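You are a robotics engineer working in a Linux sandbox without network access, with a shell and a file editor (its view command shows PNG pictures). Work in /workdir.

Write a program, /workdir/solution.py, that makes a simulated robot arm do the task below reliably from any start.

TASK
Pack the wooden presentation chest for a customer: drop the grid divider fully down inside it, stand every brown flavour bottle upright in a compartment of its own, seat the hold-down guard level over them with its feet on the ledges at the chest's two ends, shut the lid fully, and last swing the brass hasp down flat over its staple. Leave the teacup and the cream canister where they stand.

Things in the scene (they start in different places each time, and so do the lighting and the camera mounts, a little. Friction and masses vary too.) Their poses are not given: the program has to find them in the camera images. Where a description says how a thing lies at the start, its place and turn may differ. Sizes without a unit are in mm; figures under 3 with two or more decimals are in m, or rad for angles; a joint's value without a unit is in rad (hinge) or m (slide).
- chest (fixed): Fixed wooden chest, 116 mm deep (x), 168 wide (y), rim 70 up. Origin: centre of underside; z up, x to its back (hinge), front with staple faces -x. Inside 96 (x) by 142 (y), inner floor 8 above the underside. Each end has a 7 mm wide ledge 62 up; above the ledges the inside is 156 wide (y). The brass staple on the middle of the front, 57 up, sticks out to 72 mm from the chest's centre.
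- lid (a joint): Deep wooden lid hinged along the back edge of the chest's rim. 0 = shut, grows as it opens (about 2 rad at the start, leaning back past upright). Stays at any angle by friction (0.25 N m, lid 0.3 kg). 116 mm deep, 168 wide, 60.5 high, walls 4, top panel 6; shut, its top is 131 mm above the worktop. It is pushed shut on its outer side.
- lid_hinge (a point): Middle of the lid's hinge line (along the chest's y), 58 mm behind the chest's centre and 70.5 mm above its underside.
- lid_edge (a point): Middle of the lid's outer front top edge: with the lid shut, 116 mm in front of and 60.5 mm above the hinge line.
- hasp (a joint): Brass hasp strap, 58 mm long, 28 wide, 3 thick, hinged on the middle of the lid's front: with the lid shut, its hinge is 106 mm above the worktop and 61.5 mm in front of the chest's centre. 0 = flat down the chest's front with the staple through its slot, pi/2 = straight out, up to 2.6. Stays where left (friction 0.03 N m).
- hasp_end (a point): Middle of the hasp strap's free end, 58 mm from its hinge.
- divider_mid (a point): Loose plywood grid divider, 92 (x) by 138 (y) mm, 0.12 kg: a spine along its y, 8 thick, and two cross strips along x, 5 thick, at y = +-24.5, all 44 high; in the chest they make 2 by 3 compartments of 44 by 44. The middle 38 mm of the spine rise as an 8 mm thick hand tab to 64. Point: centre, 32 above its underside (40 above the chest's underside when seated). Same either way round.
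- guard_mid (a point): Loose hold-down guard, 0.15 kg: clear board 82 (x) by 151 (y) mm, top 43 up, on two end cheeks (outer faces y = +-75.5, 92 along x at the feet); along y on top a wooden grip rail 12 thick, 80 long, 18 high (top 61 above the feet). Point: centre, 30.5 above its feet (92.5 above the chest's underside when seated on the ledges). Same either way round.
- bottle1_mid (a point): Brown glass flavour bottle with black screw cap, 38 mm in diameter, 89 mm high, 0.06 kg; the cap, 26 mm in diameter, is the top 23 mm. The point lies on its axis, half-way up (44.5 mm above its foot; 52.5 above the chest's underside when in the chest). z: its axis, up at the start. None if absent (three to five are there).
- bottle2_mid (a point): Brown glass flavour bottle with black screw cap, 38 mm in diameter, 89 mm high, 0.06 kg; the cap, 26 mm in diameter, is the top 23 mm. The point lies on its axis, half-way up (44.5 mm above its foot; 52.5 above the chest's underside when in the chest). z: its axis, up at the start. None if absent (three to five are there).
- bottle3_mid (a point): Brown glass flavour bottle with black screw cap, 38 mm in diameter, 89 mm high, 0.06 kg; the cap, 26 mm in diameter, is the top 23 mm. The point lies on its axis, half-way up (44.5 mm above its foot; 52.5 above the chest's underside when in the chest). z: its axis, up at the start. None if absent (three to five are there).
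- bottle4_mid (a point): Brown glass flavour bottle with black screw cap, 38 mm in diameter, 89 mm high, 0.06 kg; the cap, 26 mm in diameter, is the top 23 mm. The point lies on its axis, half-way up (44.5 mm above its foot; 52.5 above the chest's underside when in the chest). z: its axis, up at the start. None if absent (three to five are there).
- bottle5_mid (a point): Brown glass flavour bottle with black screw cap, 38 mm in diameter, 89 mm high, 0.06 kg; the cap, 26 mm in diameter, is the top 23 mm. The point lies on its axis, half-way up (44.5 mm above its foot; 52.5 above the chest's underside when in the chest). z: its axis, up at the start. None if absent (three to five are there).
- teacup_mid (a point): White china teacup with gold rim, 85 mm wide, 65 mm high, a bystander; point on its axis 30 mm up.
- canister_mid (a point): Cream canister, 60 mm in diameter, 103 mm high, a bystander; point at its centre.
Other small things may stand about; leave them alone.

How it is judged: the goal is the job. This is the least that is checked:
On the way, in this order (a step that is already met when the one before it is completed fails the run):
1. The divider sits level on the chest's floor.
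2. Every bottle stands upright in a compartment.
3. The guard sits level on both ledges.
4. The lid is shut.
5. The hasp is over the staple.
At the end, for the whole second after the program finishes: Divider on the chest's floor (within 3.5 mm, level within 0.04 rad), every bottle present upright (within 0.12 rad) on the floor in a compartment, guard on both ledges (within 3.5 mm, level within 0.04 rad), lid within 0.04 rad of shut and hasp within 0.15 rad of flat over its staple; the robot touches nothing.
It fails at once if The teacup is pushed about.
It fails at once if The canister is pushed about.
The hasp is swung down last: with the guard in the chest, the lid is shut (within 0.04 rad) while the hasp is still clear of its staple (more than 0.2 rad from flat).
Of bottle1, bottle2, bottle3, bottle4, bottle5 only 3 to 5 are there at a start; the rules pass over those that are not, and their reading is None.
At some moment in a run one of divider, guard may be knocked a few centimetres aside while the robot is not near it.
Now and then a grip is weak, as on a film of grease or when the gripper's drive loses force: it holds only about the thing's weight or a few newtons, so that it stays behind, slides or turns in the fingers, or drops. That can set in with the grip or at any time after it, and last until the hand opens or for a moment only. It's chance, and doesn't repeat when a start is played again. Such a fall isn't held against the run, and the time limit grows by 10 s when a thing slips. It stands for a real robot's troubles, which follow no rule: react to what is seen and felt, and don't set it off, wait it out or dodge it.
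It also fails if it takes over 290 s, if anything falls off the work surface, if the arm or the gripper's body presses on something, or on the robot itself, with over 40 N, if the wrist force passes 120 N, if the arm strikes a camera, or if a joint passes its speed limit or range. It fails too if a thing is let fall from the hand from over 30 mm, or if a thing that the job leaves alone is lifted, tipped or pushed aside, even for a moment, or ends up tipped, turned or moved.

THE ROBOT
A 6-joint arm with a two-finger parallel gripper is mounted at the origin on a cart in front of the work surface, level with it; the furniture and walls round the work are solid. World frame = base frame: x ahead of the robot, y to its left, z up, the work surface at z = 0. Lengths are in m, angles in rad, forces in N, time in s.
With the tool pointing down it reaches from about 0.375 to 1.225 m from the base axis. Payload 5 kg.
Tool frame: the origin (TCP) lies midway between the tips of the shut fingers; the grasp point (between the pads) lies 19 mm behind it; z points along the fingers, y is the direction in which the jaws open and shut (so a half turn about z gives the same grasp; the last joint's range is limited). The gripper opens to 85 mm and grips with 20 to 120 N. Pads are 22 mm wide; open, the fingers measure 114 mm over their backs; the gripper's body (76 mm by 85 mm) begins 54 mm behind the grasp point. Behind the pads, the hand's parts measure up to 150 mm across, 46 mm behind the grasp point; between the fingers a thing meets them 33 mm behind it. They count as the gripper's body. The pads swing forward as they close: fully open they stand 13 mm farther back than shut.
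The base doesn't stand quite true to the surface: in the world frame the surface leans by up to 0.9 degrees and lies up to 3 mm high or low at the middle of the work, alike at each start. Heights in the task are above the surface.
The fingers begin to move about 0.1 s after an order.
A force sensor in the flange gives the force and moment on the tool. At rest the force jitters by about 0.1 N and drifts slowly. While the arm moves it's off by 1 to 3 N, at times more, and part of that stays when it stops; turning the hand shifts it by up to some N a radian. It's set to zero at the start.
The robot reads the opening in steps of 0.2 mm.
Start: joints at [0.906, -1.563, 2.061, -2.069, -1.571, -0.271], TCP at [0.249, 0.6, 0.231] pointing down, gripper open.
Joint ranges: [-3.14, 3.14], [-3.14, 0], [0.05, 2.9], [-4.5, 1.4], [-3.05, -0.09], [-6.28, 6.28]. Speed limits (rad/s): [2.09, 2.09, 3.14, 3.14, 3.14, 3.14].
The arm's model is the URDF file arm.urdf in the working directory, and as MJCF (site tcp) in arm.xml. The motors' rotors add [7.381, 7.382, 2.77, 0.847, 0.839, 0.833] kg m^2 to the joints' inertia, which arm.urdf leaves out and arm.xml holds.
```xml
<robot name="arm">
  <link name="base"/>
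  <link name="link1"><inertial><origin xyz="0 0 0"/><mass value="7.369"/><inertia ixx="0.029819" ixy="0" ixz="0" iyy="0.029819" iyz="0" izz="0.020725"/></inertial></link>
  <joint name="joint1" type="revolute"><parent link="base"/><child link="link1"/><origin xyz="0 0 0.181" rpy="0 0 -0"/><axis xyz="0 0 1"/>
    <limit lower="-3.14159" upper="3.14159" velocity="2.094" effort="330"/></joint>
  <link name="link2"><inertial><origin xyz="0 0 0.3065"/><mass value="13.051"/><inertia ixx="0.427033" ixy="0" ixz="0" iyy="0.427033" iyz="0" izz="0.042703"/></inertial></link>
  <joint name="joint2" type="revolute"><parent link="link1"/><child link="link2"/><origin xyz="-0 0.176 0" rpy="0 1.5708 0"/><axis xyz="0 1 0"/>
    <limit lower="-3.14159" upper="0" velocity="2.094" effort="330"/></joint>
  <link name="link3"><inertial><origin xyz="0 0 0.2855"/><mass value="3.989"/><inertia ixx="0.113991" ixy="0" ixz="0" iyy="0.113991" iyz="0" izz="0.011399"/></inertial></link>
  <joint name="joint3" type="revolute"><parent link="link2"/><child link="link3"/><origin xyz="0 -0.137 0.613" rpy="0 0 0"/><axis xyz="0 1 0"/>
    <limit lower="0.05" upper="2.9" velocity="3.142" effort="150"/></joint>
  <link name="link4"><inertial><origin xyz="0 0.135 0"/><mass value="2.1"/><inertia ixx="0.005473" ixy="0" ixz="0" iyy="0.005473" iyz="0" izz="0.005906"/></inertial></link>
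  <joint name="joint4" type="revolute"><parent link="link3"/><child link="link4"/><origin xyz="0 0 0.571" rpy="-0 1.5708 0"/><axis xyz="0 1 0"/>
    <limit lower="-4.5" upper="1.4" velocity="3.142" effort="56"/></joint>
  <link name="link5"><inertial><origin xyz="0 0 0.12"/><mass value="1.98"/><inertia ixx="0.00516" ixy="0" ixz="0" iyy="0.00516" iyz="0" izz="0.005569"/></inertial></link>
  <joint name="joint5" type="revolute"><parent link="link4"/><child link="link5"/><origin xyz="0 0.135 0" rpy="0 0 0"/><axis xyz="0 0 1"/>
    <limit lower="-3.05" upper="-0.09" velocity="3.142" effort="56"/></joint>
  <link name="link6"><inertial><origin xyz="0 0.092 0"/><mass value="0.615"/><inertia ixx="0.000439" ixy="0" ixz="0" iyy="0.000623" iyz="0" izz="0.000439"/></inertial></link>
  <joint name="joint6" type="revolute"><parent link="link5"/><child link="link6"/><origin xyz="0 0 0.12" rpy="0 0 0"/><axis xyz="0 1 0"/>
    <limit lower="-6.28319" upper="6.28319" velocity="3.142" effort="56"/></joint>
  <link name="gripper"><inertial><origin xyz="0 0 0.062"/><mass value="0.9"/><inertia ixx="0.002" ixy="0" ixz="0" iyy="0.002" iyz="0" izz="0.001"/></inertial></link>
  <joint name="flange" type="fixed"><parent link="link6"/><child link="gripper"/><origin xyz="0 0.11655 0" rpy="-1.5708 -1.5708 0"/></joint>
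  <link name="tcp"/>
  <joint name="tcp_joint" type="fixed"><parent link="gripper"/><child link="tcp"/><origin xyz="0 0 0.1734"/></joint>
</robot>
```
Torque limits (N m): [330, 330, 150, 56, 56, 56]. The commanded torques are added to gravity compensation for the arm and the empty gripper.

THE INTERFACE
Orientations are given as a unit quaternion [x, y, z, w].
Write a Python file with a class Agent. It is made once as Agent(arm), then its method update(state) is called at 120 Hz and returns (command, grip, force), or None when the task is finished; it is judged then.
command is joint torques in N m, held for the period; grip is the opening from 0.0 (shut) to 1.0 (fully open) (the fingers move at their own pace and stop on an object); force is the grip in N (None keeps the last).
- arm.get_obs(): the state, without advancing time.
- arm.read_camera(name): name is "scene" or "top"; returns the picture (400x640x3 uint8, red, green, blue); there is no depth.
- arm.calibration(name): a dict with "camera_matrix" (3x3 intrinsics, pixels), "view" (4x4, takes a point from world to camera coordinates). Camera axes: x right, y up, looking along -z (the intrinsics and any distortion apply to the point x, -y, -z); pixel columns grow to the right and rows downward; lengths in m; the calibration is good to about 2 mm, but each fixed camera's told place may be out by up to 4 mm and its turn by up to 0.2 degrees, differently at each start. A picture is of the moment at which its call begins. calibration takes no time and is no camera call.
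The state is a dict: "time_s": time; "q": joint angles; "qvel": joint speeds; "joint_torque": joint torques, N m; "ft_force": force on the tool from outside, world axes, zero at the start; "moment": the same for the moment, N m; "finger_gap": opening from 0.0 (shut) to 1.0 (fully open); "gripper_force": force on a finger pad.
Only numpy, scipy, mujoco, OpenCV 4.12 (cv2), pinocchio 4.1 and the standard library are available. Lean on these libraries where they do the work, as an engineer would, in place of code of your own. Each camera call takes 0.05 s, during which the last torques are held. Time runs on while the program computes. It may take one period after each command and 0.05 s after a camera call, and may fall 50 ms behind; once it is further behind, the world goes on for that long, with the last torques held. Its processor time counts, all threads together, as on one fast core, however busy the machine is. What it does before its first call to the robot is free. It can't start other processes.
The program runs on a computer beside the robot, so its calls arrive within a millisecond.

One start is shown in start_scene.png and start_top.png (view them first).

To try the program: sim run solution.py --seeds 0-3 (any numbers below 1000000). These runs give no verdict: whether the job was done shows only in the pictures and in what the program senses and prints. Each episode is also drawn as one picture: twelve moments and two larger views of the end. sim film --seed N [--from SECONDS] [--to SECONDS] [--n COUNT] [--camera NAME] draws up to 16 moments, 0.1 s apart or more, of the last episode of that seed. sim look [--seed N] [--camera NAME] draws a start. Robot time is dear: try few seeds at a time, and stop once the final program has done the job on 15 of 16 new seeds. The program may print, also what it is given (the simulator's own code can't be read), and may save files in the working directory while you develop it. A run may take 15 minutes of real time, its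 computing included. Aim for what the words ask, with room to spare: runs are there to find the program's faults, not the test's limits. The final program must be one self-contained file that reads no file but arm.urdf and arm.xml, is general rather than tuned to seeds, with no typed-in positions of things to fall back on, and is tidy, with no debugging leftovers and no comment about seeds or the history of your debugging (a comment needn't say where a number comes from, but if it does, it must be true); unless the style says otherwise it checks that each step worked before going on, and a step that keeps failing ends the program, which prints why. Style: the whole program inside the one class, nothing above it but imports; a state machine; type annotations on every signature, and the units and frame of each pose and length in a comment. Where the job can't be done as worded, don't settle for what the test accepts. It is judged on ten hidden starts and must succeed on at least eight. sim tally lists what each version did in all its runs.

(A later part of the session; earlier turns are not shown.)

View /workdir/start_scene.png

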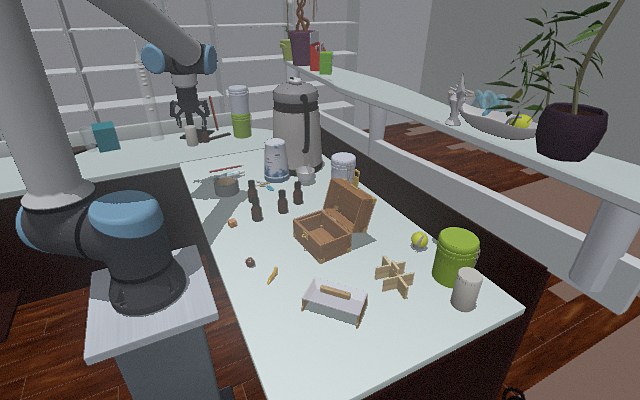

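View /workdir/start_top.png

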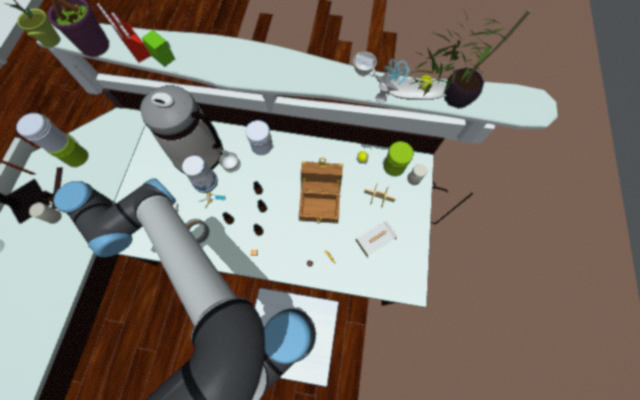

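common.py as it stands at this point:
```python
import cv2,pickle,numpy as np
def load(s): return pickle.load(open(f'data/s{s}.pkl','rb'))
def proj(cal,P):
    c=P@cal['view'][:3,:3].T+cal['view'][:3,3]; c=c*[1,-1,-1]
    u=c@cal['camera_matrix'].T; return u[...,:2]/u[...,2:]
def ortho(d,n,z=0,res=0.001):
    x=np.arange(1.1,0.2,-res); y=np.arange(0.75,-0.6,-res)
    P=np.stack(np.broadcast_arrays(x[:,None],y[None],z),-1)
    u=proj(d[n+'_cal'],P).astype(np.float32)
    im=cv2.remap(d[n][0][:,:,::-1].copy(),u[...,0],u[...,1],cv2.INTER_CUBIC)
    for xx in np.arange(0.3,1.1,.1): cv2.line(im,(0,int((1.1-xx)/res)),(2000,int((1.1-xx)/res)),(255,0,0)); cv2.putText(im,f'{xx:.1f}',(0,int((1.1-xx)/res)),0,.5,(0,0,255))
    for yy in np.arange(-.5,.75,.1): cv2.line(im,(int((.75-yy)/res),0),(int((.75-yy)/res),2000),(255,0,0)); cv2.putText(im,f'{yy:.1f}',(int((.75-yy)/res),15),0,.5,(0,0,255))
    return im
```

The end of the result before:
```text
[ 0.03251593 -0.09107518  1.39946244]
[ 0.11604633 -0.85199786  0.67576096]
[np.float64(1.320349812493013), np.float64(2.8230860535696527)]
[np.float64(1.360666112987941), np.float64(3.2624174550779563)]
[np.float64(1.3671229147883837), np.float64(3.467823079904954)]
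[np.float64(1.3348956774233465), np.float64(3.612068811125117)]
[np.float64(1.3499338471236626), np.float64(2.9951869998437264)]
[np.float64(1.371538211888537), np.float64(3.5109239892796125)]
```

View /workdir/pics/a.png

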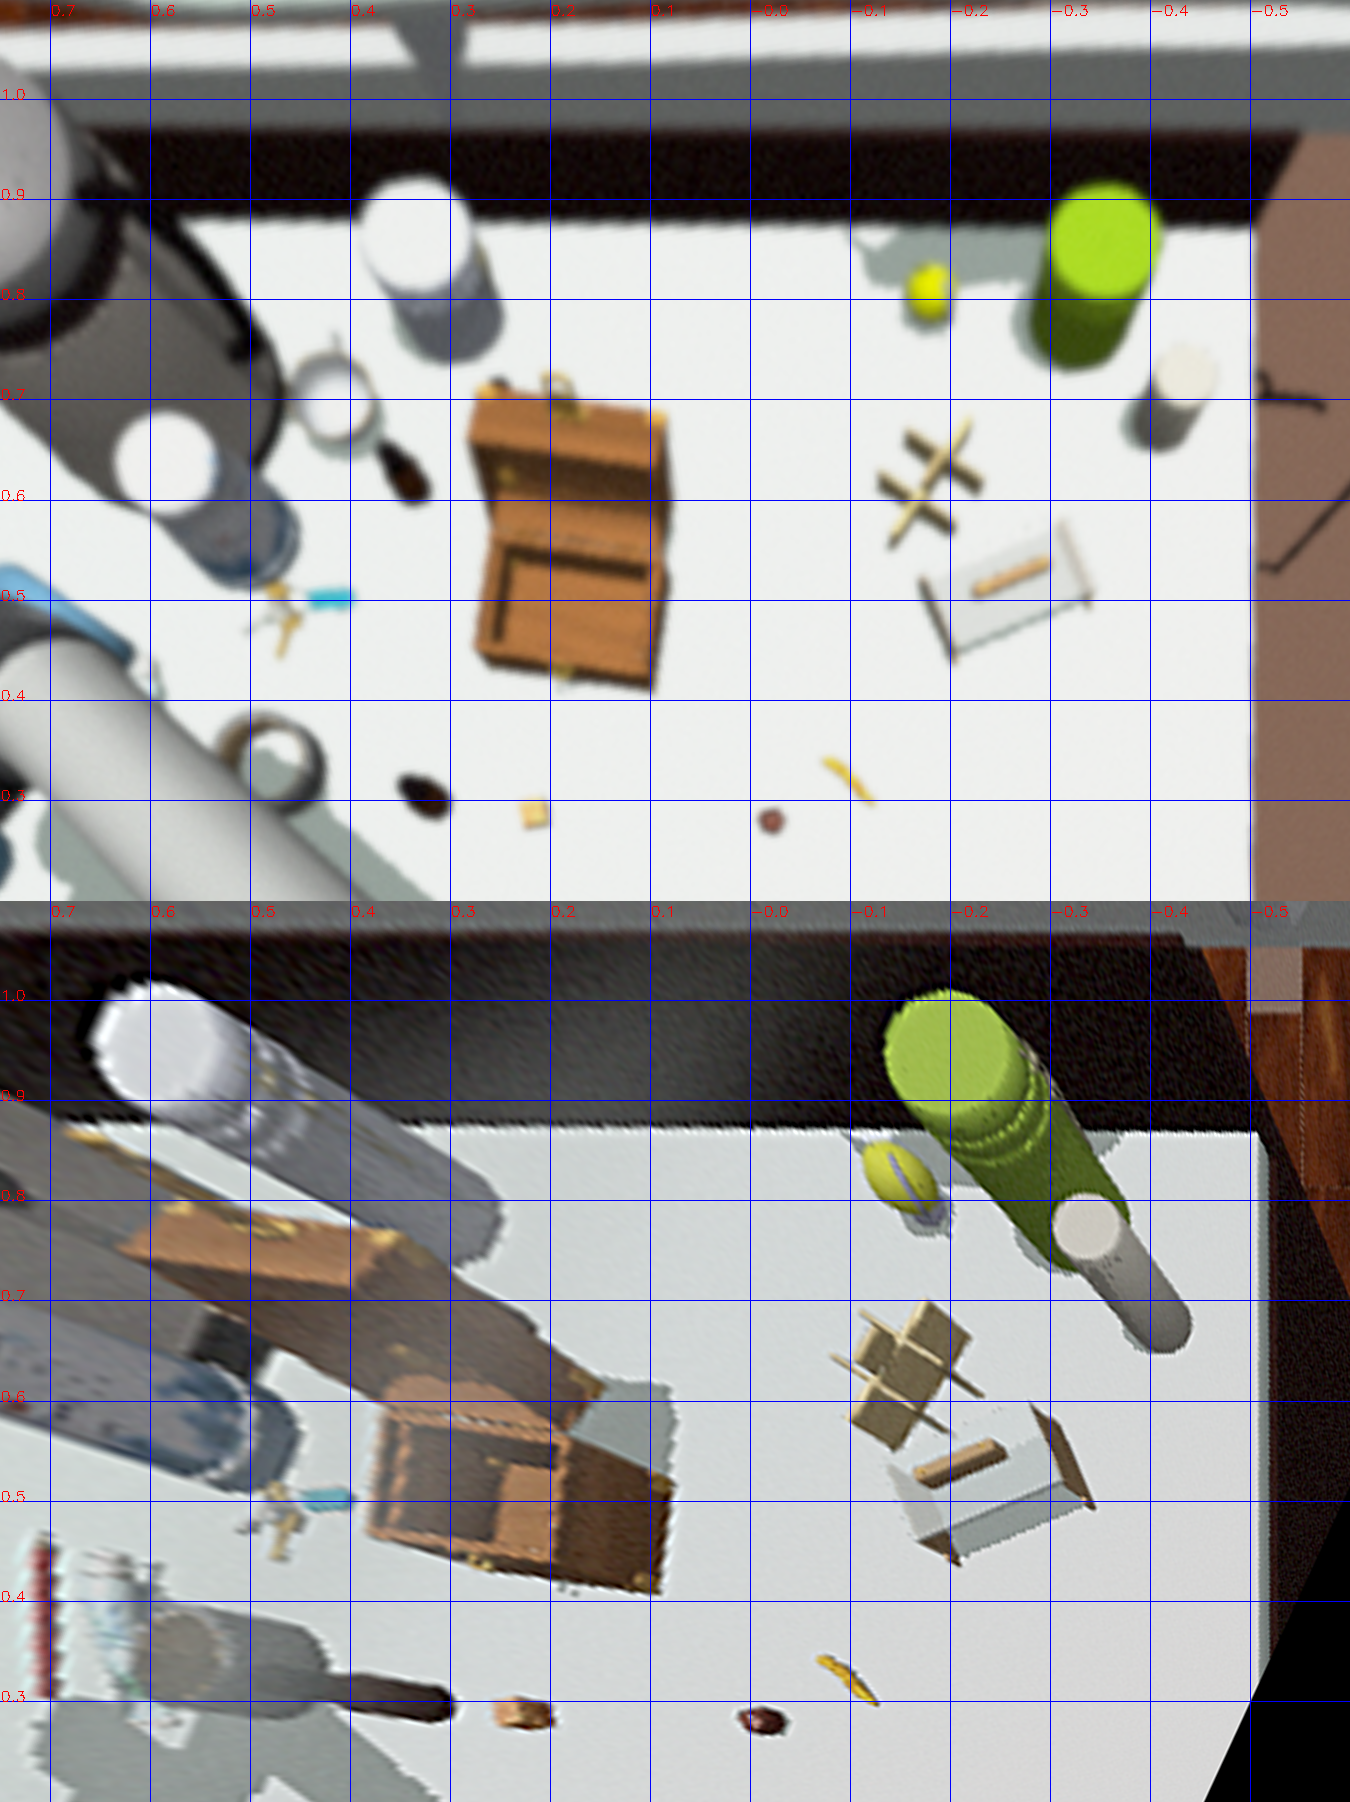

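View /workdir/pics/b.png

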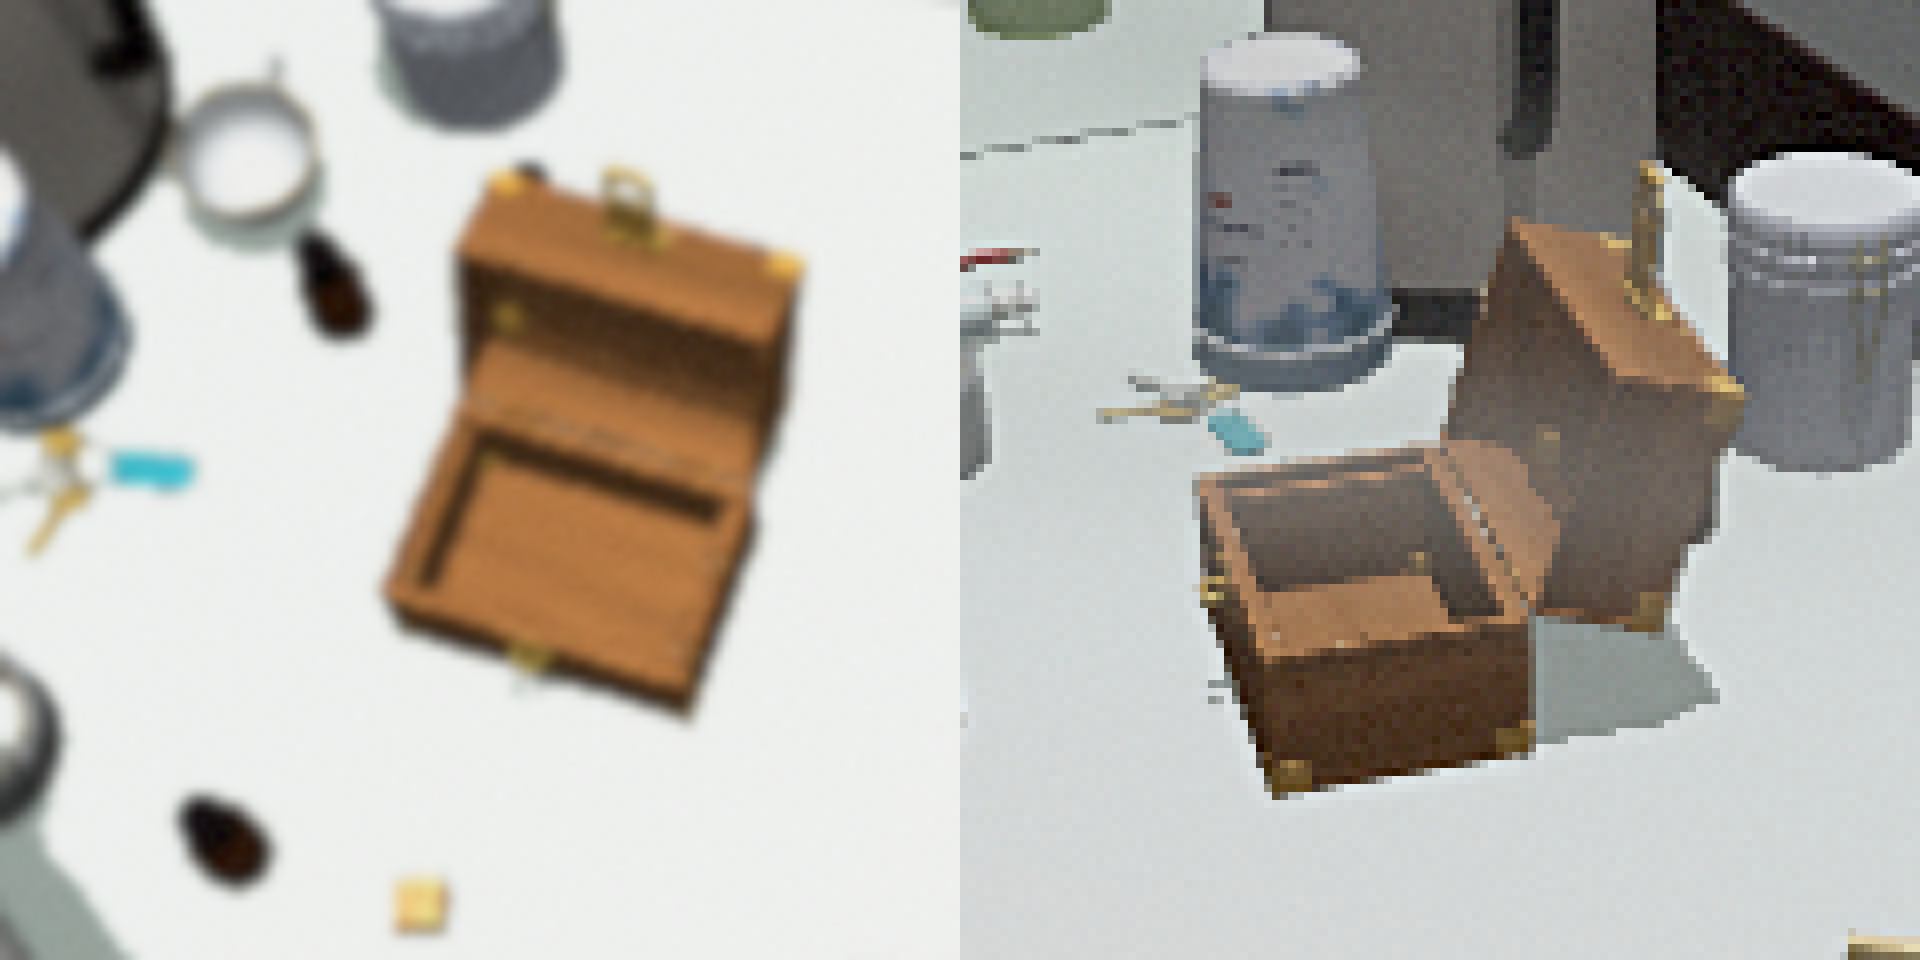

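```bash
cd /workdir; cat > t1.py <<'E'
import numpy as np, mujoco, pickle
from scipy.spatial.transform import Rotation as R
class Agent:
    def __init__(s, arm):
        s.m=mujoco.MjModel.from_xml_path('arm.xml'); s.m.opt.gravity[:]=0; s.d=mujoco.MjData(s.m)
        s.arm=arm; s.st=arm.get_obs(); s.qr=s.st['q'].copy(); s.vr=np.zeros(6); s.ar=np.zeros(6); s.I=np.zeros(6)
        s.grip=1.; s.force=40; s.log=[]; s.g=s.run(); s.pics=[]
    def fk(s,q):
        s.d.qpos[:]=q; mujoco.mj_kinematics(s.m,s.d); mujoco.mj_comPos(s.m,s.d)
        J=np.zeros((6,6)); mujoco.mj_jacSite(s.m,s.d,J[:3],J[3:],0)
        return s.d.site_xpos[0].copy(), s.d.site_xmat[0].reshape(3,3).copy(),J
    def ik(s,p,r,q):
        for _ in range(3):
            a,b,J=s.fk(q); q=q+np.linalg.solve(J,np.r_[p-a,R.from_matrix(r@b.T).as_rotvec()])
        return q
    def move(s,p,yaw,T):
        p0,r0,_=s.fk(s.qr); r1=R.from_euler('z',yaw).as_matrix()@np.diag([1,-1,-1]); w=R.from_matrix(r1@r0.T).as_rotvec()
        n=int(T*120)
        for i in range(1,n+1):
            u=i/n; u=u**3*(10-15*u+6*u*u)
            q=s.ik(p0+(np.array(p)-p0)*u,R.from_rotvec(w*u).as_matrix()@r0,s.qr)
            v=(q-s.qr)*120; s.ar=(v-s.vr)*120; s.vr=v; s.qr=q
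            yield
        s.vr=np.zeros(6); s.ar=np.zeros(6)
    def wait(s,T):
        for _ in range(int(T*120)): yield
    def pic(s):
        s.pics.append({n:s.arm.read_camera(n) for n in ['top','scene']}|{'q':s.st['q']})
    def run(s):
        print(s.fk(s.qr))
        yield from s.move([.25,.58,.3],2.75,1)
        yield from s.move([.45,.1,.3],np.pi,2)
        yield from s.wait(.5); s.pic()
        yield from s.move([.45,-.35,.2],np.pi/2+.5,2)
        s.grip=0
        yield from s.wait(1.5); s.pic()
        yield from s.move([.45,-.35,.17],np.pi/2+.5,2)
        yield from s.move([.47,-.35,.17],np.pi/2+.5,2)
        yield from s.move([.47,-.33,.17],np.pi/2+.5,2)
        s.grip=.4
        yield from s.wait(1); s.pic()
        s.grip=1
        yield from s.wait(1); s.pic()
        pickle.dump((s.log,s.pics),open('data/t1.pkl','wb'))
    def update(s,st):
        s.st=st
        try: next(s.g)
        except StopIteration: return None
        s.d.qpos[:]=st['q']; s.d.qvel[:]=s.vr; mujoco.mj_forward(s.m,s.d)
        M=np.zeros((6,6))
        for i in range(6): mujoco.mj_mulM(s.m,s.d,M[i],np.eye(6)[i])
        w=35; e=s.qr-s.vr/120-st['q']; s.I+=M@e*w*w*6/120
        tau=M@(s.ar+w*w*e+1.7*w*(s.vr-s.ar/240-st['qvel']))+s.d.qfrc_bias+s.I
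        s.log.append(dict(st,qr=s.qr-s.vr/120,vr=s.vr,tau=tau,ff=M@s.ar+s.d.qfrc_bias,pe=s.fk(s.qr-s.vr/120)[0]-s.fk(st['q'])[0]))
        return tau,s.grip,s.force
E
sim run t1.py --seeds 0; python3 -c "import matplotlib" ; cat > plot.py <<'E'
import cv2,numpy as np
def plot(fn,panels,W=1600,H=220):
    out=[]
    for name,t,Y in panels:
        Y=np.asarray(Y,float); Y=Y.reshape(len(Y),-1); t=np.asarray(t)
        im=np.full((H,W,3),255,np.uint8); lo,hi=Y.min(),Y.max()+1e-9
        X=60+(t-t.min())/(np.ptp(t))*(W-70)
        for k in np.linspace(t.min(),t.max(),11):
            x=int(60+(k-t.min())/np.ptp(t)*(W-70)); cv2.line(im,(x,0),(x,H),(220,220,220)); cv2.putText(im,f'{k:.2f}',(x-20,H-2),0,.35,(0,0,0))
        for v in np.linspace(lo,hi,5):
            y=int(H-15-(v-lo)/(hi-lo)*(H-30)); cv2.line(im,(60,y),(W,y),(220,220,220)); cv2.putText(im,f'{v:.3g}',(0,y),0,.4,(0,0,0))
        for j in range(Y.shape[1]):
            cv2.polylines(im,[np.c_[X,H-15-(Y[:,j]-lo)/(hi-lo)*(H-30)].astype(np.int32)],False,[(0,0,255),(0,160,0),(255,0,0),(0,160,200),(200,0,200),(0,0,0)][j%6])
        cv2.putText(im,name,(70,14),0,.5,(0,0,0)); out.append(im)
    cv2.imwrite(fn,np.vstack(out))
E
python3 -c "
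from plot import *; import pickle
L,P=pickle.load(open('data/t1.pkl','rb')); g=lambda k:np.array([l[k] for l in L]); t=g('time_s')
plot('pics/a.png',[('pe mm',t,g('pe')*1e3),('tau-ff',t,g('tau')-g('ff')),('vr',t,g('vr')),('F',t,g('ft_force')),('M',t,g('moment')),('gap',t,g('finger_gap'))])
v=g('vr'); r=g('tau')-g('ff')
for j in range(6):
  k=abs(v[:,j])>.02; print(j,np.linalg.lstsq(np.c_[np.sign(v[k,j]),v[k,j],np.ones(k.sum())],r[k,j])[0])
cv2.imwrite('pics/b.png',np.hstack([np.vstack([p[n][:,:,::-1] for p in P]) for n in ['top','scene']]))
"
```

View /workdir/pics/a.png

View /workdir/pics/b.png

```text
seed 0: ran (16.7 s)
  peaks (forces smoothed over 0.04 s; joint_speed as a share of its limit): {'wrist_N': 1.2, 'joint_speed': 0.95}
  printed:
    (array([0.24909089, 0.59983803, 0.23054312]), array([[ 3.83687978e-01,  9.23462389e-01, -8.67375067e-04],
           [ 9.23461787e-01, -3.83688778e-01, -1.11778748e-03],
           [-1.36503677e-03, -3.72106112e-04, -9.99998999e-01]]), array([[-5.99838026e-01,  3.05633504e-02, -3.47587061e-01,
            -1.78975956e-01, -2.28201780e-01, -2.44383828e-07],
           [ 2.49090889e-01,  3.89923365e-02, -4.43447184e-01,
            -2.28335265e-01,  1.78871323e-01, -5.88183993e-07],
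           [ 0.00000000e+00, -6.25760723e-01, -6.20925908e-01,
            -1.19589536e-01, -1.59110750e-06,  8.69438012e-10],
           [ 0.00000000e+00, -7.87038380e-01, -7.87038380e-01,
            -7.87038380e-01,  6.16903417e-01, -8.70767133e-04],
           [ 0.00000000e+00,  6.16904036e-01,  6.16904036e-01,
             6.16904036e-01,  7.87037591e-01, -1.11637811e-03],
           [ 1.00000000e+00,  5.55111512e-17,  1.05818132e-16,
             2.77555756e-17, -1.41581218e-03, -9.99998998e-01]]))
seed 0 drawn, picture: /workdir/pics/film_27_0.png
1 run
0 [ 0.04265598  4.74949381 -0.02527147]
1 [6.84426667e-03 4.44611035e+00 3.66845330e-03]
2 [ 3.03931677e-03  1.68234004e+00 -6.76895828e-04]
3 [3.83015521e-03 5.50199093e-01 5.22988483e-04]
4 [0. 0. 0.]
5 [ 0.04230963  0.47949587 -0.033645  ]
Traceback (most recent call last):
  File "<string>", line 1, in <module>
    import matplotlib
ModuleNotFoundError: No module named 'matplotlib'
```

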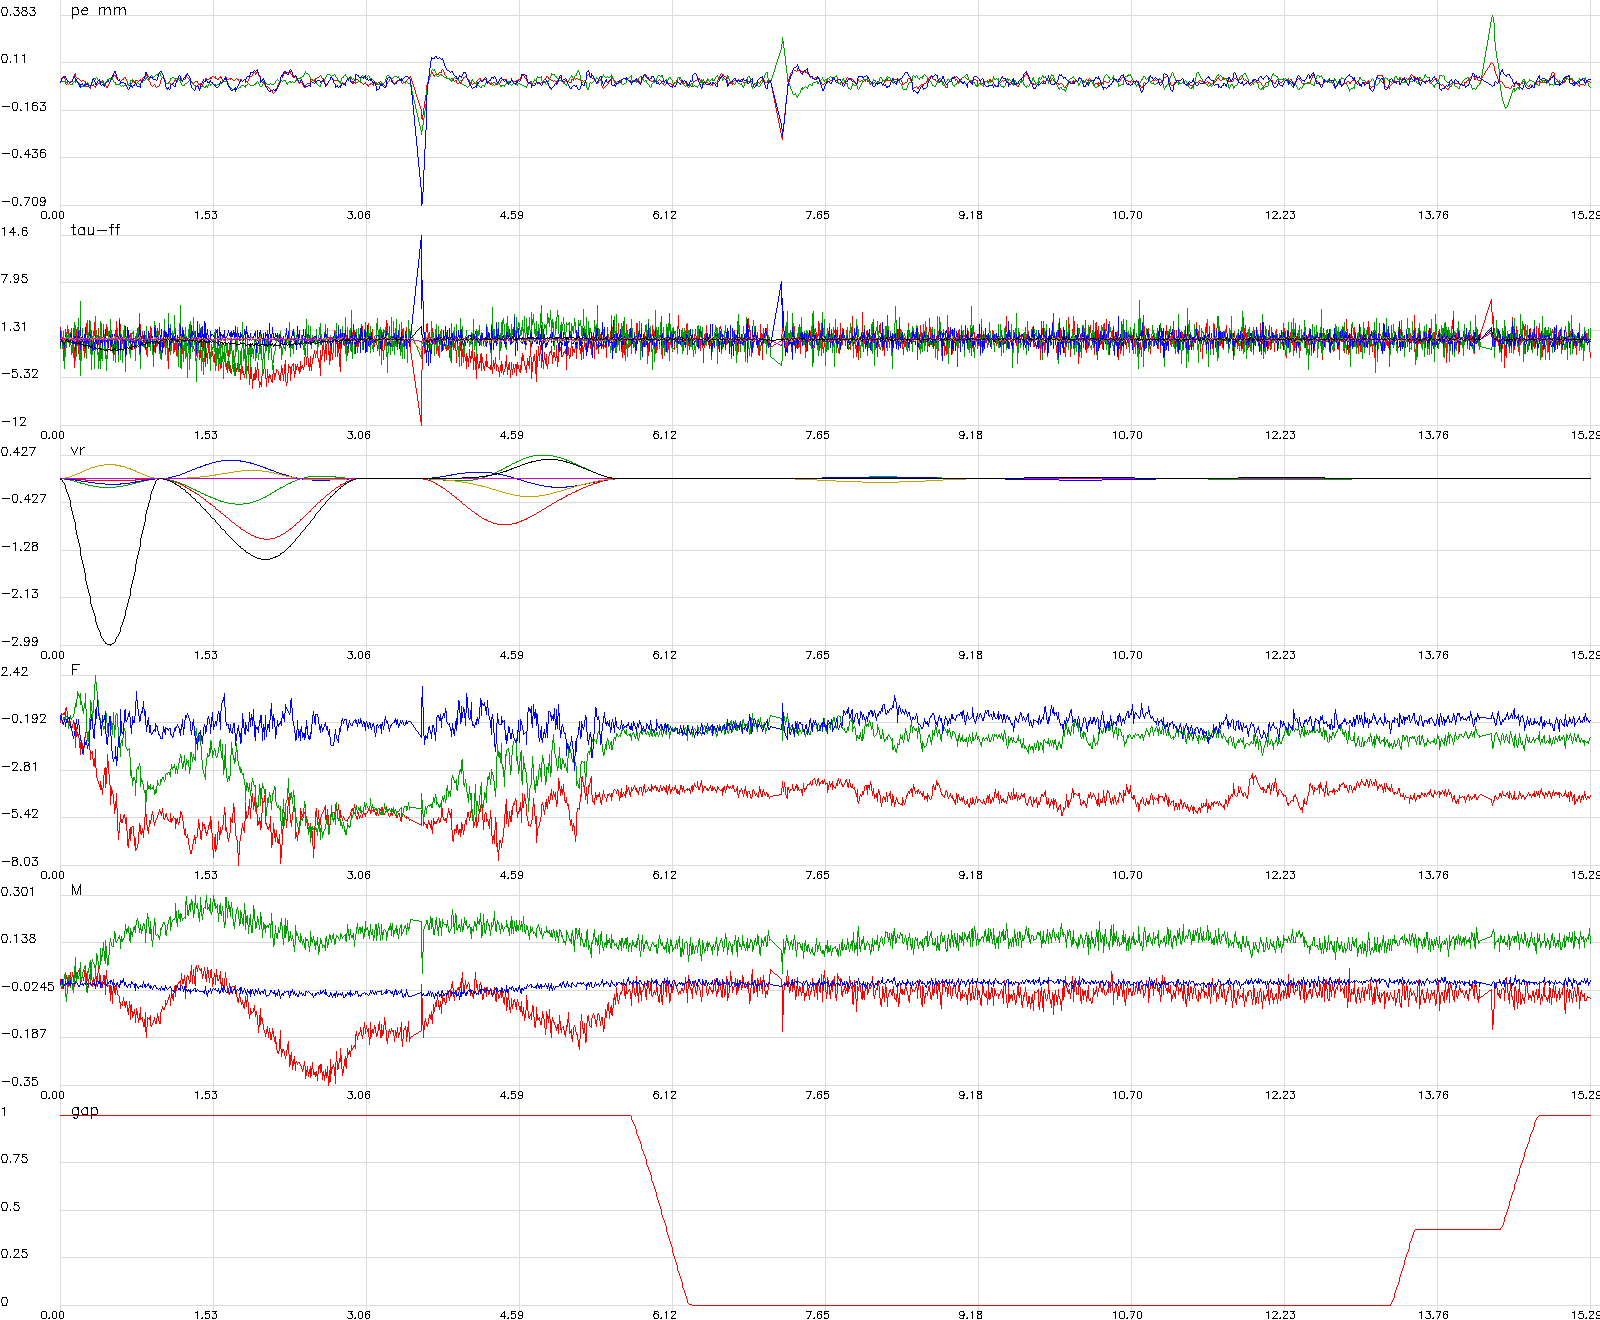

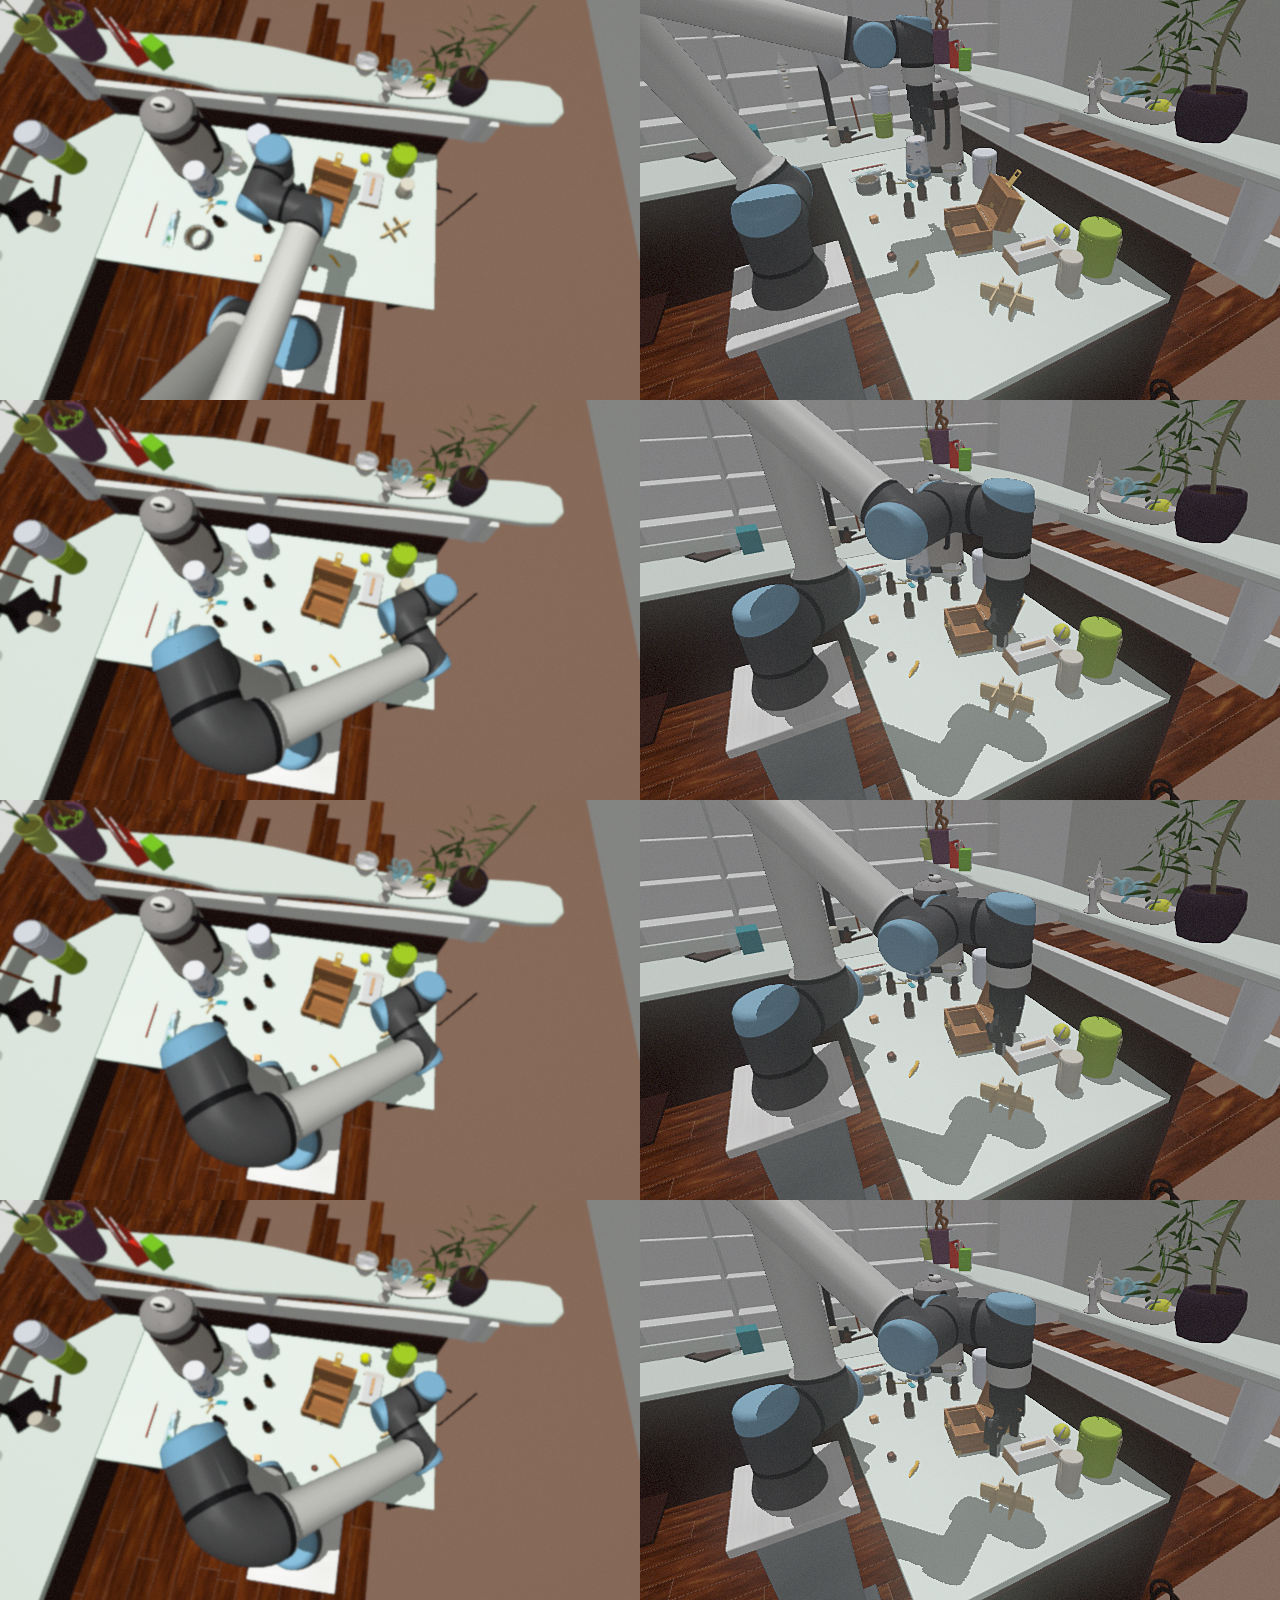

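```bash
cd /workdir; python3 -c "
from common import *
def crop(s,x,y,w=90,h=64):
    d=load(s); im=((d['scene'][0].astype(float)+d['scene'][1])/2).astype(np.uint8)
    return cv2.resize(im[y:y+h,x:x+w,::-1],None,fx=7,fy=7,interpolation=cv2.INTER_CUBIC)
cv2.imwrite('pics/a.png',np.vstack([np.hstack([crop(20,365,253),crop(21,288,297),crop(1,295,258)]),np.hstack([crop(6,225,170),crop(22,325,160),crop(14,285,205)])]))
"
```

View /workdir/pics/a.png

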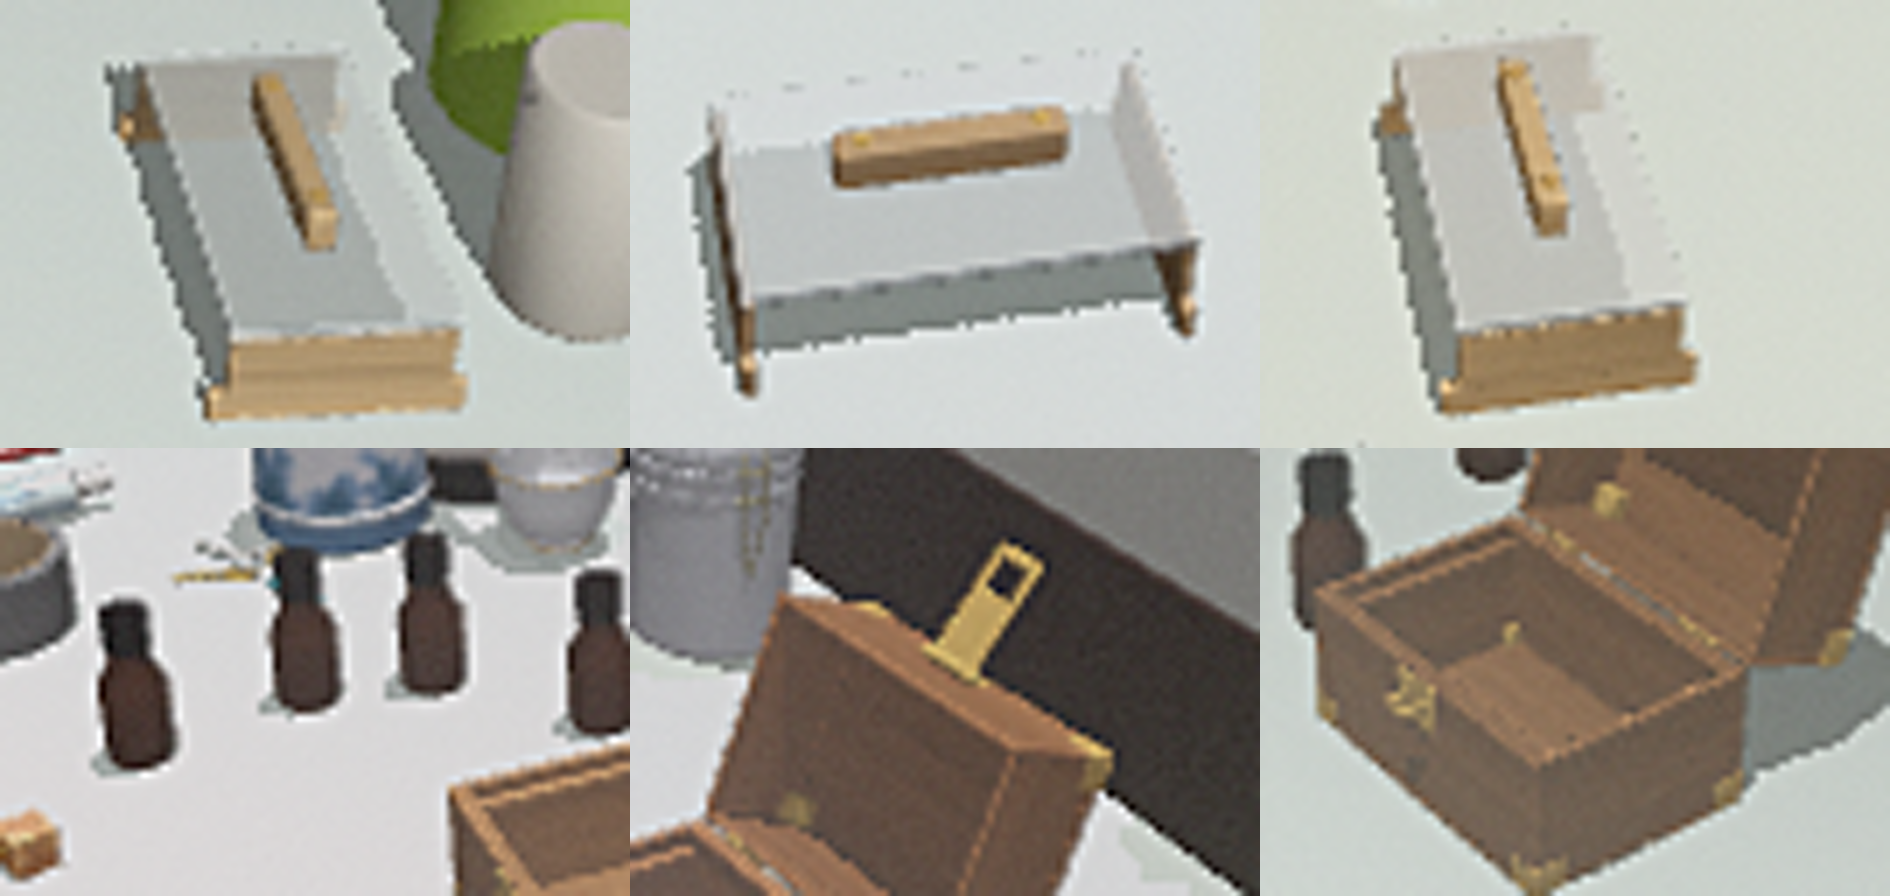

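```bash
cd /workdir; cat > vis.py <<'E'
import cv2
import numpy as np
from scipy.spatial.transform import Rotation
class Vis:
    # Boxes as (x0, x1, y0, y1, z0, z1, material), in mm in the frame of the thing they make up.
    BOXES = {
        "chest": [(-48, 48, -71, 71, 0, 8, 0), (-58, -48, -84, 84, 0, 70, 0), (48, 58, -84, 84, 0, 70, 0),
                  (-48, 48, -78, -71, 0, 62, 0), (-48, 48, 71, 78, 0, 62, 0),
                  (-48, 48, -84, -78, 0, 70, 0), (-48, 48, 78, 84, 0, 70, 0)],
        "lid": [(-116, 0, -84, 84, 54.5, 60.5, 1), (-116, -112, -84, 84, 0, 54.5, 1), (-4, 0, -84, 84, 0, 54.5, 1),
                (-112, -4, -84, -80, 0, 54.5, 1), (-112, -4, 80, 84, 0, 54.5, 1)],
        "hasp": [(-1.5, 1.5, -14, 14, -36, 0, 2), (-1.5, 1.5, -14, -8, -54, -36, 2),
                 (-1.5, 1.5, 8, 14, -54, -36, 2), (-1.5, 1.5, -14, 14, -58, -54, 2)],
        "divider": [(-4, 4, -69, 69, 0, 44, 0), (-4, 4, -19, 19, 44, 64, 0),
                    (-46, -4, -27, -22, 0, 44, 0), (-46, -4, 22, 27, 0, 44, 0),
                    (4, 46, -27, -22, 0, 44, 0), (4, 46, 22, 27, 0, 44, 0)],
        "guard": [(-6, 6, -40, 40, 43, 61, 0), (-41, 41, -75.5, 75.5, 40, 43, 3),
                  (-41, 41, -75.5, -71, 12, 40, 1), (-41, 41, 71, 75.5, 12, 40, 1),
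                  (-46, 46, -75.5, -71, 0, 12, 1), (-46, 46, 71, 75.5, 0, 12, 1)],
    }
    CLEAR = 3
    BLUR = {"top": 1.0, "scene": 0.45}
    AREA = np.array([[0.2, -0.6], [0.9, 0.6]])
    CELL = 0.003

    def __init__(self):
        self.surface = np.eye(4)

    @staticmethod
    def _frame(position, yaw=0.0, pitch=0.0):
        cz, sz, cy, sy = np.cos(yaw), np.sin(yaw), np.cos(pitch), np.sin(pitch)
        return np.array([[cz * cy, -sz, cz * sy, position[0]], [sz * cy, cz, sz * sy, position[1]],
                         [-sy, 0.0, cy, position[2]], [0.0, 0.0, 0.0, 1.0]])

    @staticmethod
    def _apply(matrix, points):
        return np.asarray(points) @ matrix[:3, :3].T + matrix[:3, 3]

    def _project(self, view, points):
        pixels = self._apply(view["matrix"], points)
        return pixels[..., :2] / pixels[..., 2:]

    def _view(self, name, cal, picture):
        to_camera = cal["view"] @ self.surface
        view = {"matrix": cal["camera_matrix"] @ np.diag([1.0, -1.0, -1.0]) @ to_camera[:3],
                "eye": np.linalg.inv(to_camera)[:3, 3], "blur": self.BLUR[name]}
        picture = picture.astype(np.float32)
        samples = self._rectify(view, picture, 0.0)[::4, ::4].reshape(-1, 3)
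        level = samples.min(axis=1)
        picture /= np.median(samples[level >= np.percentile(level, 65)], axis=0)
        view["warm"] = picture[..., 0] - picture[..., 2]
        view["light"] = picture[..., 1].copy()
        view["wood"] = np.clip((view["warm"] - 0.03) / 0.1, 0, 1) * np.clip((picture[..., 0] - picture[..., 1]) / 0.03, 0, 1)
        view["dark"] = np.clip((0.55 - picture.max(axis=2)) / 0.2, 0, 1)
        view["free"] = np.ones(picture.shape[:2], np.float32)
        return view

    def _plan_matrix(self, view, height):
        plan = np.array([[self.CELL, 0, self.AREA[0, 0]], [0, self.CELL, self.AREA[0, 1]], [0, 0, height], [0, 0, 1]])
        return view["matrix"] @ plan

    def _rectify(self, view, image, height):
        size = np.round((self.AREA[1] - self.AREA[0]) / self.CELL).astype(int)
        return cv2.warpPerspective(image, self._plan_matrix(view, height), tuple(size), flags=cv2.INTER_LINEAR | cv2.WARP_INVERSE_MAP)

    def _far_to_near(self, boxes, eye):
        for axis in range(3):
            for cut in {box[2 * axis + 1] for box in boxes}:
                low = [box for box in boxes if box[2 * axis + 1] <= cut]
                high = [box for box in boxes if box[2 * axis] >= cut]
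                if high and len(low) + len(high) == len(boxes):
                    far, near = (low, high) if eye[axis] > cut else (high, low)
                    return self._far_to_near(far, eye) + self._far_to_near(near, eye)
        return boxes

    def _box_faces(self, part, frame, view):
        eye = 1000 * (view["eye"] - frame[:3, 3]) @ frame[:3, :3]
        quads, labels = [], []
        for box in self._far_to_near(self.BOXES[part], eye):
            for axis in range(3):
                for side in range(2):
                    if (eye[axis] - box[2 * axis + side]) * (side - 0.5) > 0:
                        u, v = (axis + 1) % 3, (axis + 2) % 3
                        quads.append([np.roll((box[2 * axis + side], box[2 * u + i], box[2 * v + j]), axis) for i, j in ((0, 0), (0, 1), (1, 1), (1, 0))] if False else
                          [[(box[2 * axis + side], box[2 * u + i], box[2 * v + j])[(k - axis) % 3] for k in range(3)] for i, j in ((0, 0), (0, 1), (1, 1), (1, 0))])
                        labels.append(1 + 3 * box[6] + axis)
        return list(zip(self._project(view, self._apply(frame, np.array(quads) / 1000)), labels))

    def _lid_frame(self, chest):
        return self._frame(chest[:3], chest[3]) @ self._frame((0.058, 0, 0.0705), 0, chest[4])

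    def _hasp_frame(self, chest):
        return self._lid_frame(chest) @ self._frame((-0.1195, 0, 0.0355), 0, chest[5])

    def _faces(self, kind, pose, view):
        if kind == "bottle":
            frame = self._frame(pose[:3], pose[3], pose[4])
            angles = np.linspace(0, 2 * np.pi, 20, endpoint=False)
            faces = []
            for label, rings in enumerate((((19, 0), (19, 52), (16.5, 59), (11, 66)), ((13, 66), (13, 89))), 1):
                points = np.vstack([np.c_[r * np.cos(angles), r * np.sin(angles), np.full(20, z - 44.5)] for r, z in rings])
                pixels = self._project(view, self._apply(frame, points / 1000))
                faces.append((cv2.convexHull(pixels.astype(np.float32))[:, 0], label))
            return faces
        faces = self._box_faces(kind, self._frame(pose[:3], pose[3]), view)
        if kind == "chest":
            lid = self._box_faces("lid", self._lid_frame(pose), view) + self._box_faces("hasp", self._hasp_frame(pose), view)
            return lid + faces if pose[4] > np.pi / 2 else faces + lid
        return faces

    @staticmethod
    def _paint(faces, shades, corner, size, fine):
        canvas = np.zeros((size[1] * fine, size[0] * fine), np.float32)
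        for polygon, label in faces:
            points = ((polygon - corner + 0.5) * fine - 0.5) * 16
            cv2.fillConvexPoly(canvas, np.round(points).astype(np.int32), float(shades[label]), cv2.LINE_8, 4)
        return canvas

    @staticmethod
    def _bounds(faces, margin):
        points = np.vstack([polygon for polygon, _ in faces])
        corner = np.floor(points.min(axis=0)).astype(int) - margin
        return corner, np.ceil(points.max(axis=0)).astype(int) + margin - corner

    @staticmethod
    def _crop(image, corner, size):
        return cv2.warpAffine(image, np.array([[1.0, 0, -corner[0]], [0, 1.0, -corner[1]]]), tuple(size), flags=cv2.INTER_NEAREST)

    def _hide(self, views, kind, pose, grow=2):
        result = []
        for view in views:
            cover = self._paint(self._faces(kind, pose, view), np.ones(13), np.zeros(2), view["free"].shape[::-1], 1)
            result.append(view | {"free": view["free"] * (1 - cv2.dilate(cover, np.ones((3, 3)), iterations=grow))})
        return result

    def _search(self, kind, guesses, views, low, high, count):
        """candidates"""
        feature = "dark" if kind == "bottle" else "wood"
        height = 0.05
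        shades = np.r_[0, np.ones(9), np.zeros(3)]
        plans = []
        for view in views:
            flat = view | {"matrix": np.linalg.solve(self._plan_matrix(view, height), view["matrix"])}
            free = self._rectify(view, view["free"], height)
            plans.append((flat, self._rectify(view, view[feature], height) * free, free))
        first, last = (np.round((np.array([low, high]) - self.AREA[0]) / self.CELL)).astype(int)
        tiles = np.ceil((last - first) / 70).astype(int)
        span = np.ceil((last - first) / tiles / 2).astype(int)
        found = []
        for tile in np.ndindex(*tiles):
            centre = first + (2 * np.array(tile) + 1) * span
            maps = []
            for guess in guesses:
                pose = np.r_[self.AREA[0] + centre * self.CELL, guess[2:]]
                total, weight = 0.0, 0.0
                for flat, image, free in plans:
                    faces = self._faces(kind, pose, flat)
                    corner, size = self._bounds(faces, 6)
                    inside = self._paint(faces, shades, corner, size, 1)
                    ring = cv2.dilate(inside, np.ones((9, 9))) - cv2.dilate(inside, np.ones((3, 3)))
                    window = self._crop(image, corner - span, size + 2 * span)
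                    total = total + cv2.matchTemplate(window, inside / inside.sum() - ring / ring.sum(), cv2.TM_CCORR) * (1.0 if flat["blur"] > .6 or kind != "bottle" else 0.0)
                    weight += 1
                maps.append(total / (1 if kind == "bottle" else weight))
            maps = np.array(maps)
            best = maps.max(axis=0)
            for row, column in np.argwhere((best >= cv2.dilate(best, np.ones((9, 9)))) & (best > 0.15)):
                place = self.AREA[0] + (centre - span + (column, row)) * self.CELL
                found.append((best[row, column], np.r_[place, guesses[maps[:, row, column].argmax()][2:]]))
        kept = []
        for score, pose in sorted(found, key=lambda f: -f[0]):
            if all(np.linalg.norm(pose[:2] - other[:2]) > 0.03 for _, other in kept):
                kept.append((score, pose))
        return kept[:count]

    def _linearise(self, kind, pose, free, view):
        feature = "light" if kind == "bottle" else "warm"
        faces = self._faces(kind, pose, view)
        corner, size = self._bounds(faces, 6)
        def develop(canvas):
            return cv2.GaussianBlur(cv2.resize(canvas, tuple(size), interpolation=cv2.INTER_AREA), (0, 0), view["blur"])
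        labels = self._paint(faces, np.arange(13), corner, size, 4)
        used = sorted({label for _, label in faces})
        layers = np.stack([develop((labels == label).astype(np.float32)) for label in used], axis=-1)
        cover = layers.sum(axis=-1)
        image, seen = self._crop(view[feature], corner, size), self._crop(view["free"], corner, size)
        outside = (cv2.dilate(cover, np.ones((3, 3))) < 0.25) * seen
        ground = (cv2.GaussianBlur(image * outside, (0, 0), 1.3) + 1e-4 * (feature == "light")) / (cv2.GaussianBlur(outside, (0, 0), 1.3) + 1e-4)
        near = (cv2.dilate(cover, np.ones((3, 3))) > 0.1) & (seen > 0.5)
        if near.sum() < 15:
            return np.zeros((0, len(free))), np.zeros(0), 0
        basis, target = layers[near], (image - (1 - cover) * ground)[near]
        shades = np.zeros(13)
        shades[used] = np.linalg.solve(basis.T @ basis + 0.1 * np.eye(len(used)), basis.T @ target + 0.02)
        columns = []
        for index in free:
            step = np.eye(6)[index] * (0.001, 0.001, 0.001, 0.02, 0.015, 0.05)[index]
            pair = []
            for sign in (1, -1):
                moved = self._faces(kind, pose + sign * step, view)
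                pair.append(develop(self._paint(moved, shades, corner, size, 4)) - ground * develop(self._paint(moved, np.ones(13), corner, size, 4)))
            columns.append((pair[0] - pair[1])[near] / (2 * step[index]))
        residual = target - basis @ shades[used]
        scale = 0.03 if feature == "warm" else 0.06
        weight = 1 / np.sqrt(1 + (residual / (2 * scale)) ** 2)
        jacobian, basis = np.array(columns).T * weight[:, None], basis * weight[:, None]
        jacobian -= basis @ np.linalg.lstsq(basis, jacobian)[0]
        self.dbg = (image, (layers @ shades[used]) + (1 - cover) * ground, near)
        return jacobian / scale, residual * weight / scale, 1 - np.sum(residual ** 2) / np.sum((image - ground)[near] ** 2)

    def _fit(self, kind, pose, free, views, rounds=8):
        pose = pose.copy()
        for _ in range(rounds):
            parts = [self._linearise(kind, pose, free, view) for view in views]
            jacobian, residual = np.vstack([p[0] for p in parts]), np.concatenate([p[1] for p in parts])
            limit = np.array([0.004, 0.004, 0.004, 0.08, 0.08, 0.2])[free]
            step = np.linalg.solve(jacobian.T @ jacobian + np.diag(4 / limit ** 2), jacobian.T @ residual)
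            pose[free] += np.clip(step, -limit, limit)
            if np.all(np.abs(step) < 0.03 * limit):
                break
        return pose, [p[2] for p in parts]
E
cat > tv.py <<'E'
from common import *; from vis import Vis; import time,sys
cv2.setNumThreads(1); np.set_printoptions(precision=3,suppress=True,linewidth=200)
out=[]
for s in eval(sys.argv[1]):
    d=load(s); V=Vis(); t0=time.process_time()
    views=[V._view(n,d[n+'_cal'],(d[n][0].astype(float)+d[n][1])/2) for n in ['top','scene']]
    v0=views; objs=[]
    for kind,gs,free in [('chest',[np.array([0,0,0,y,2,1.5]) for y in np.arange(-.6,.61,.15)],[0,1,2,3,4,5]),('divider',[np.array([0,0,0,y,0,0]) for y in np.arange(16)*np.pi/16],[0,1,2,3]),('guard',[np.array([0,0,0,y,0,0]) for y in np.arange(16)*np.pi/16],[0,1,2,3]),('bottle',[np.array([0,0,.0445,0,0,0])],[0,1])]:
        t0=time.process_time()
        c=V._search(kind,gs,views,V.AREA[0],V.AREA[1],8 if kind=='bottle' else 3); t1=time.process_time()
        print(s,kind,np.array([x[0] for x in c]))
        for sc,p in (c[:1] if kind!='bottle' else [x for x in c if x[0]>.5]):
            p2,q=V._fit(kind,p,free,views,12); objs.append((kind,p2))
            print('     ',p2,(p2-p),np.array(q),'t %.2f %.2f'%(t1-t0,time.process_time()-t1))
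            if kind!='bottle': views=V._hide(views,kind,p2)
    ims=[]
    for n,v,(x0,y0,w,h) in zip(['top','scene'],v0,[(190,120,250,170),(215,160,260,170)]):
        im=cv2.resize(d[n][0][y0:y0+h,x0:x0+w,::-1],None,fx=3.6,fy=3.6,interpolation=cv2.INTER_CUBIC)
        for k,p in objs:
            for poly,l in V._faces(k,p,v): cv2.polylines(im,[np.round(((poly-[x0,y0]+.5)*3.6-.5)*16).astype(np.int32)],True,(255,0,0) if k!='bottle' else (0,255,0),1,cv2.LINE_AA,4)
        ims.append(im)
    out.append(np.hstack(ims))
cv2.imwrite('pics/a.png',np.vstack(out[:3]))
E
OMP_NUM_THREADS=1 python3 tv.py "range(24)"
```

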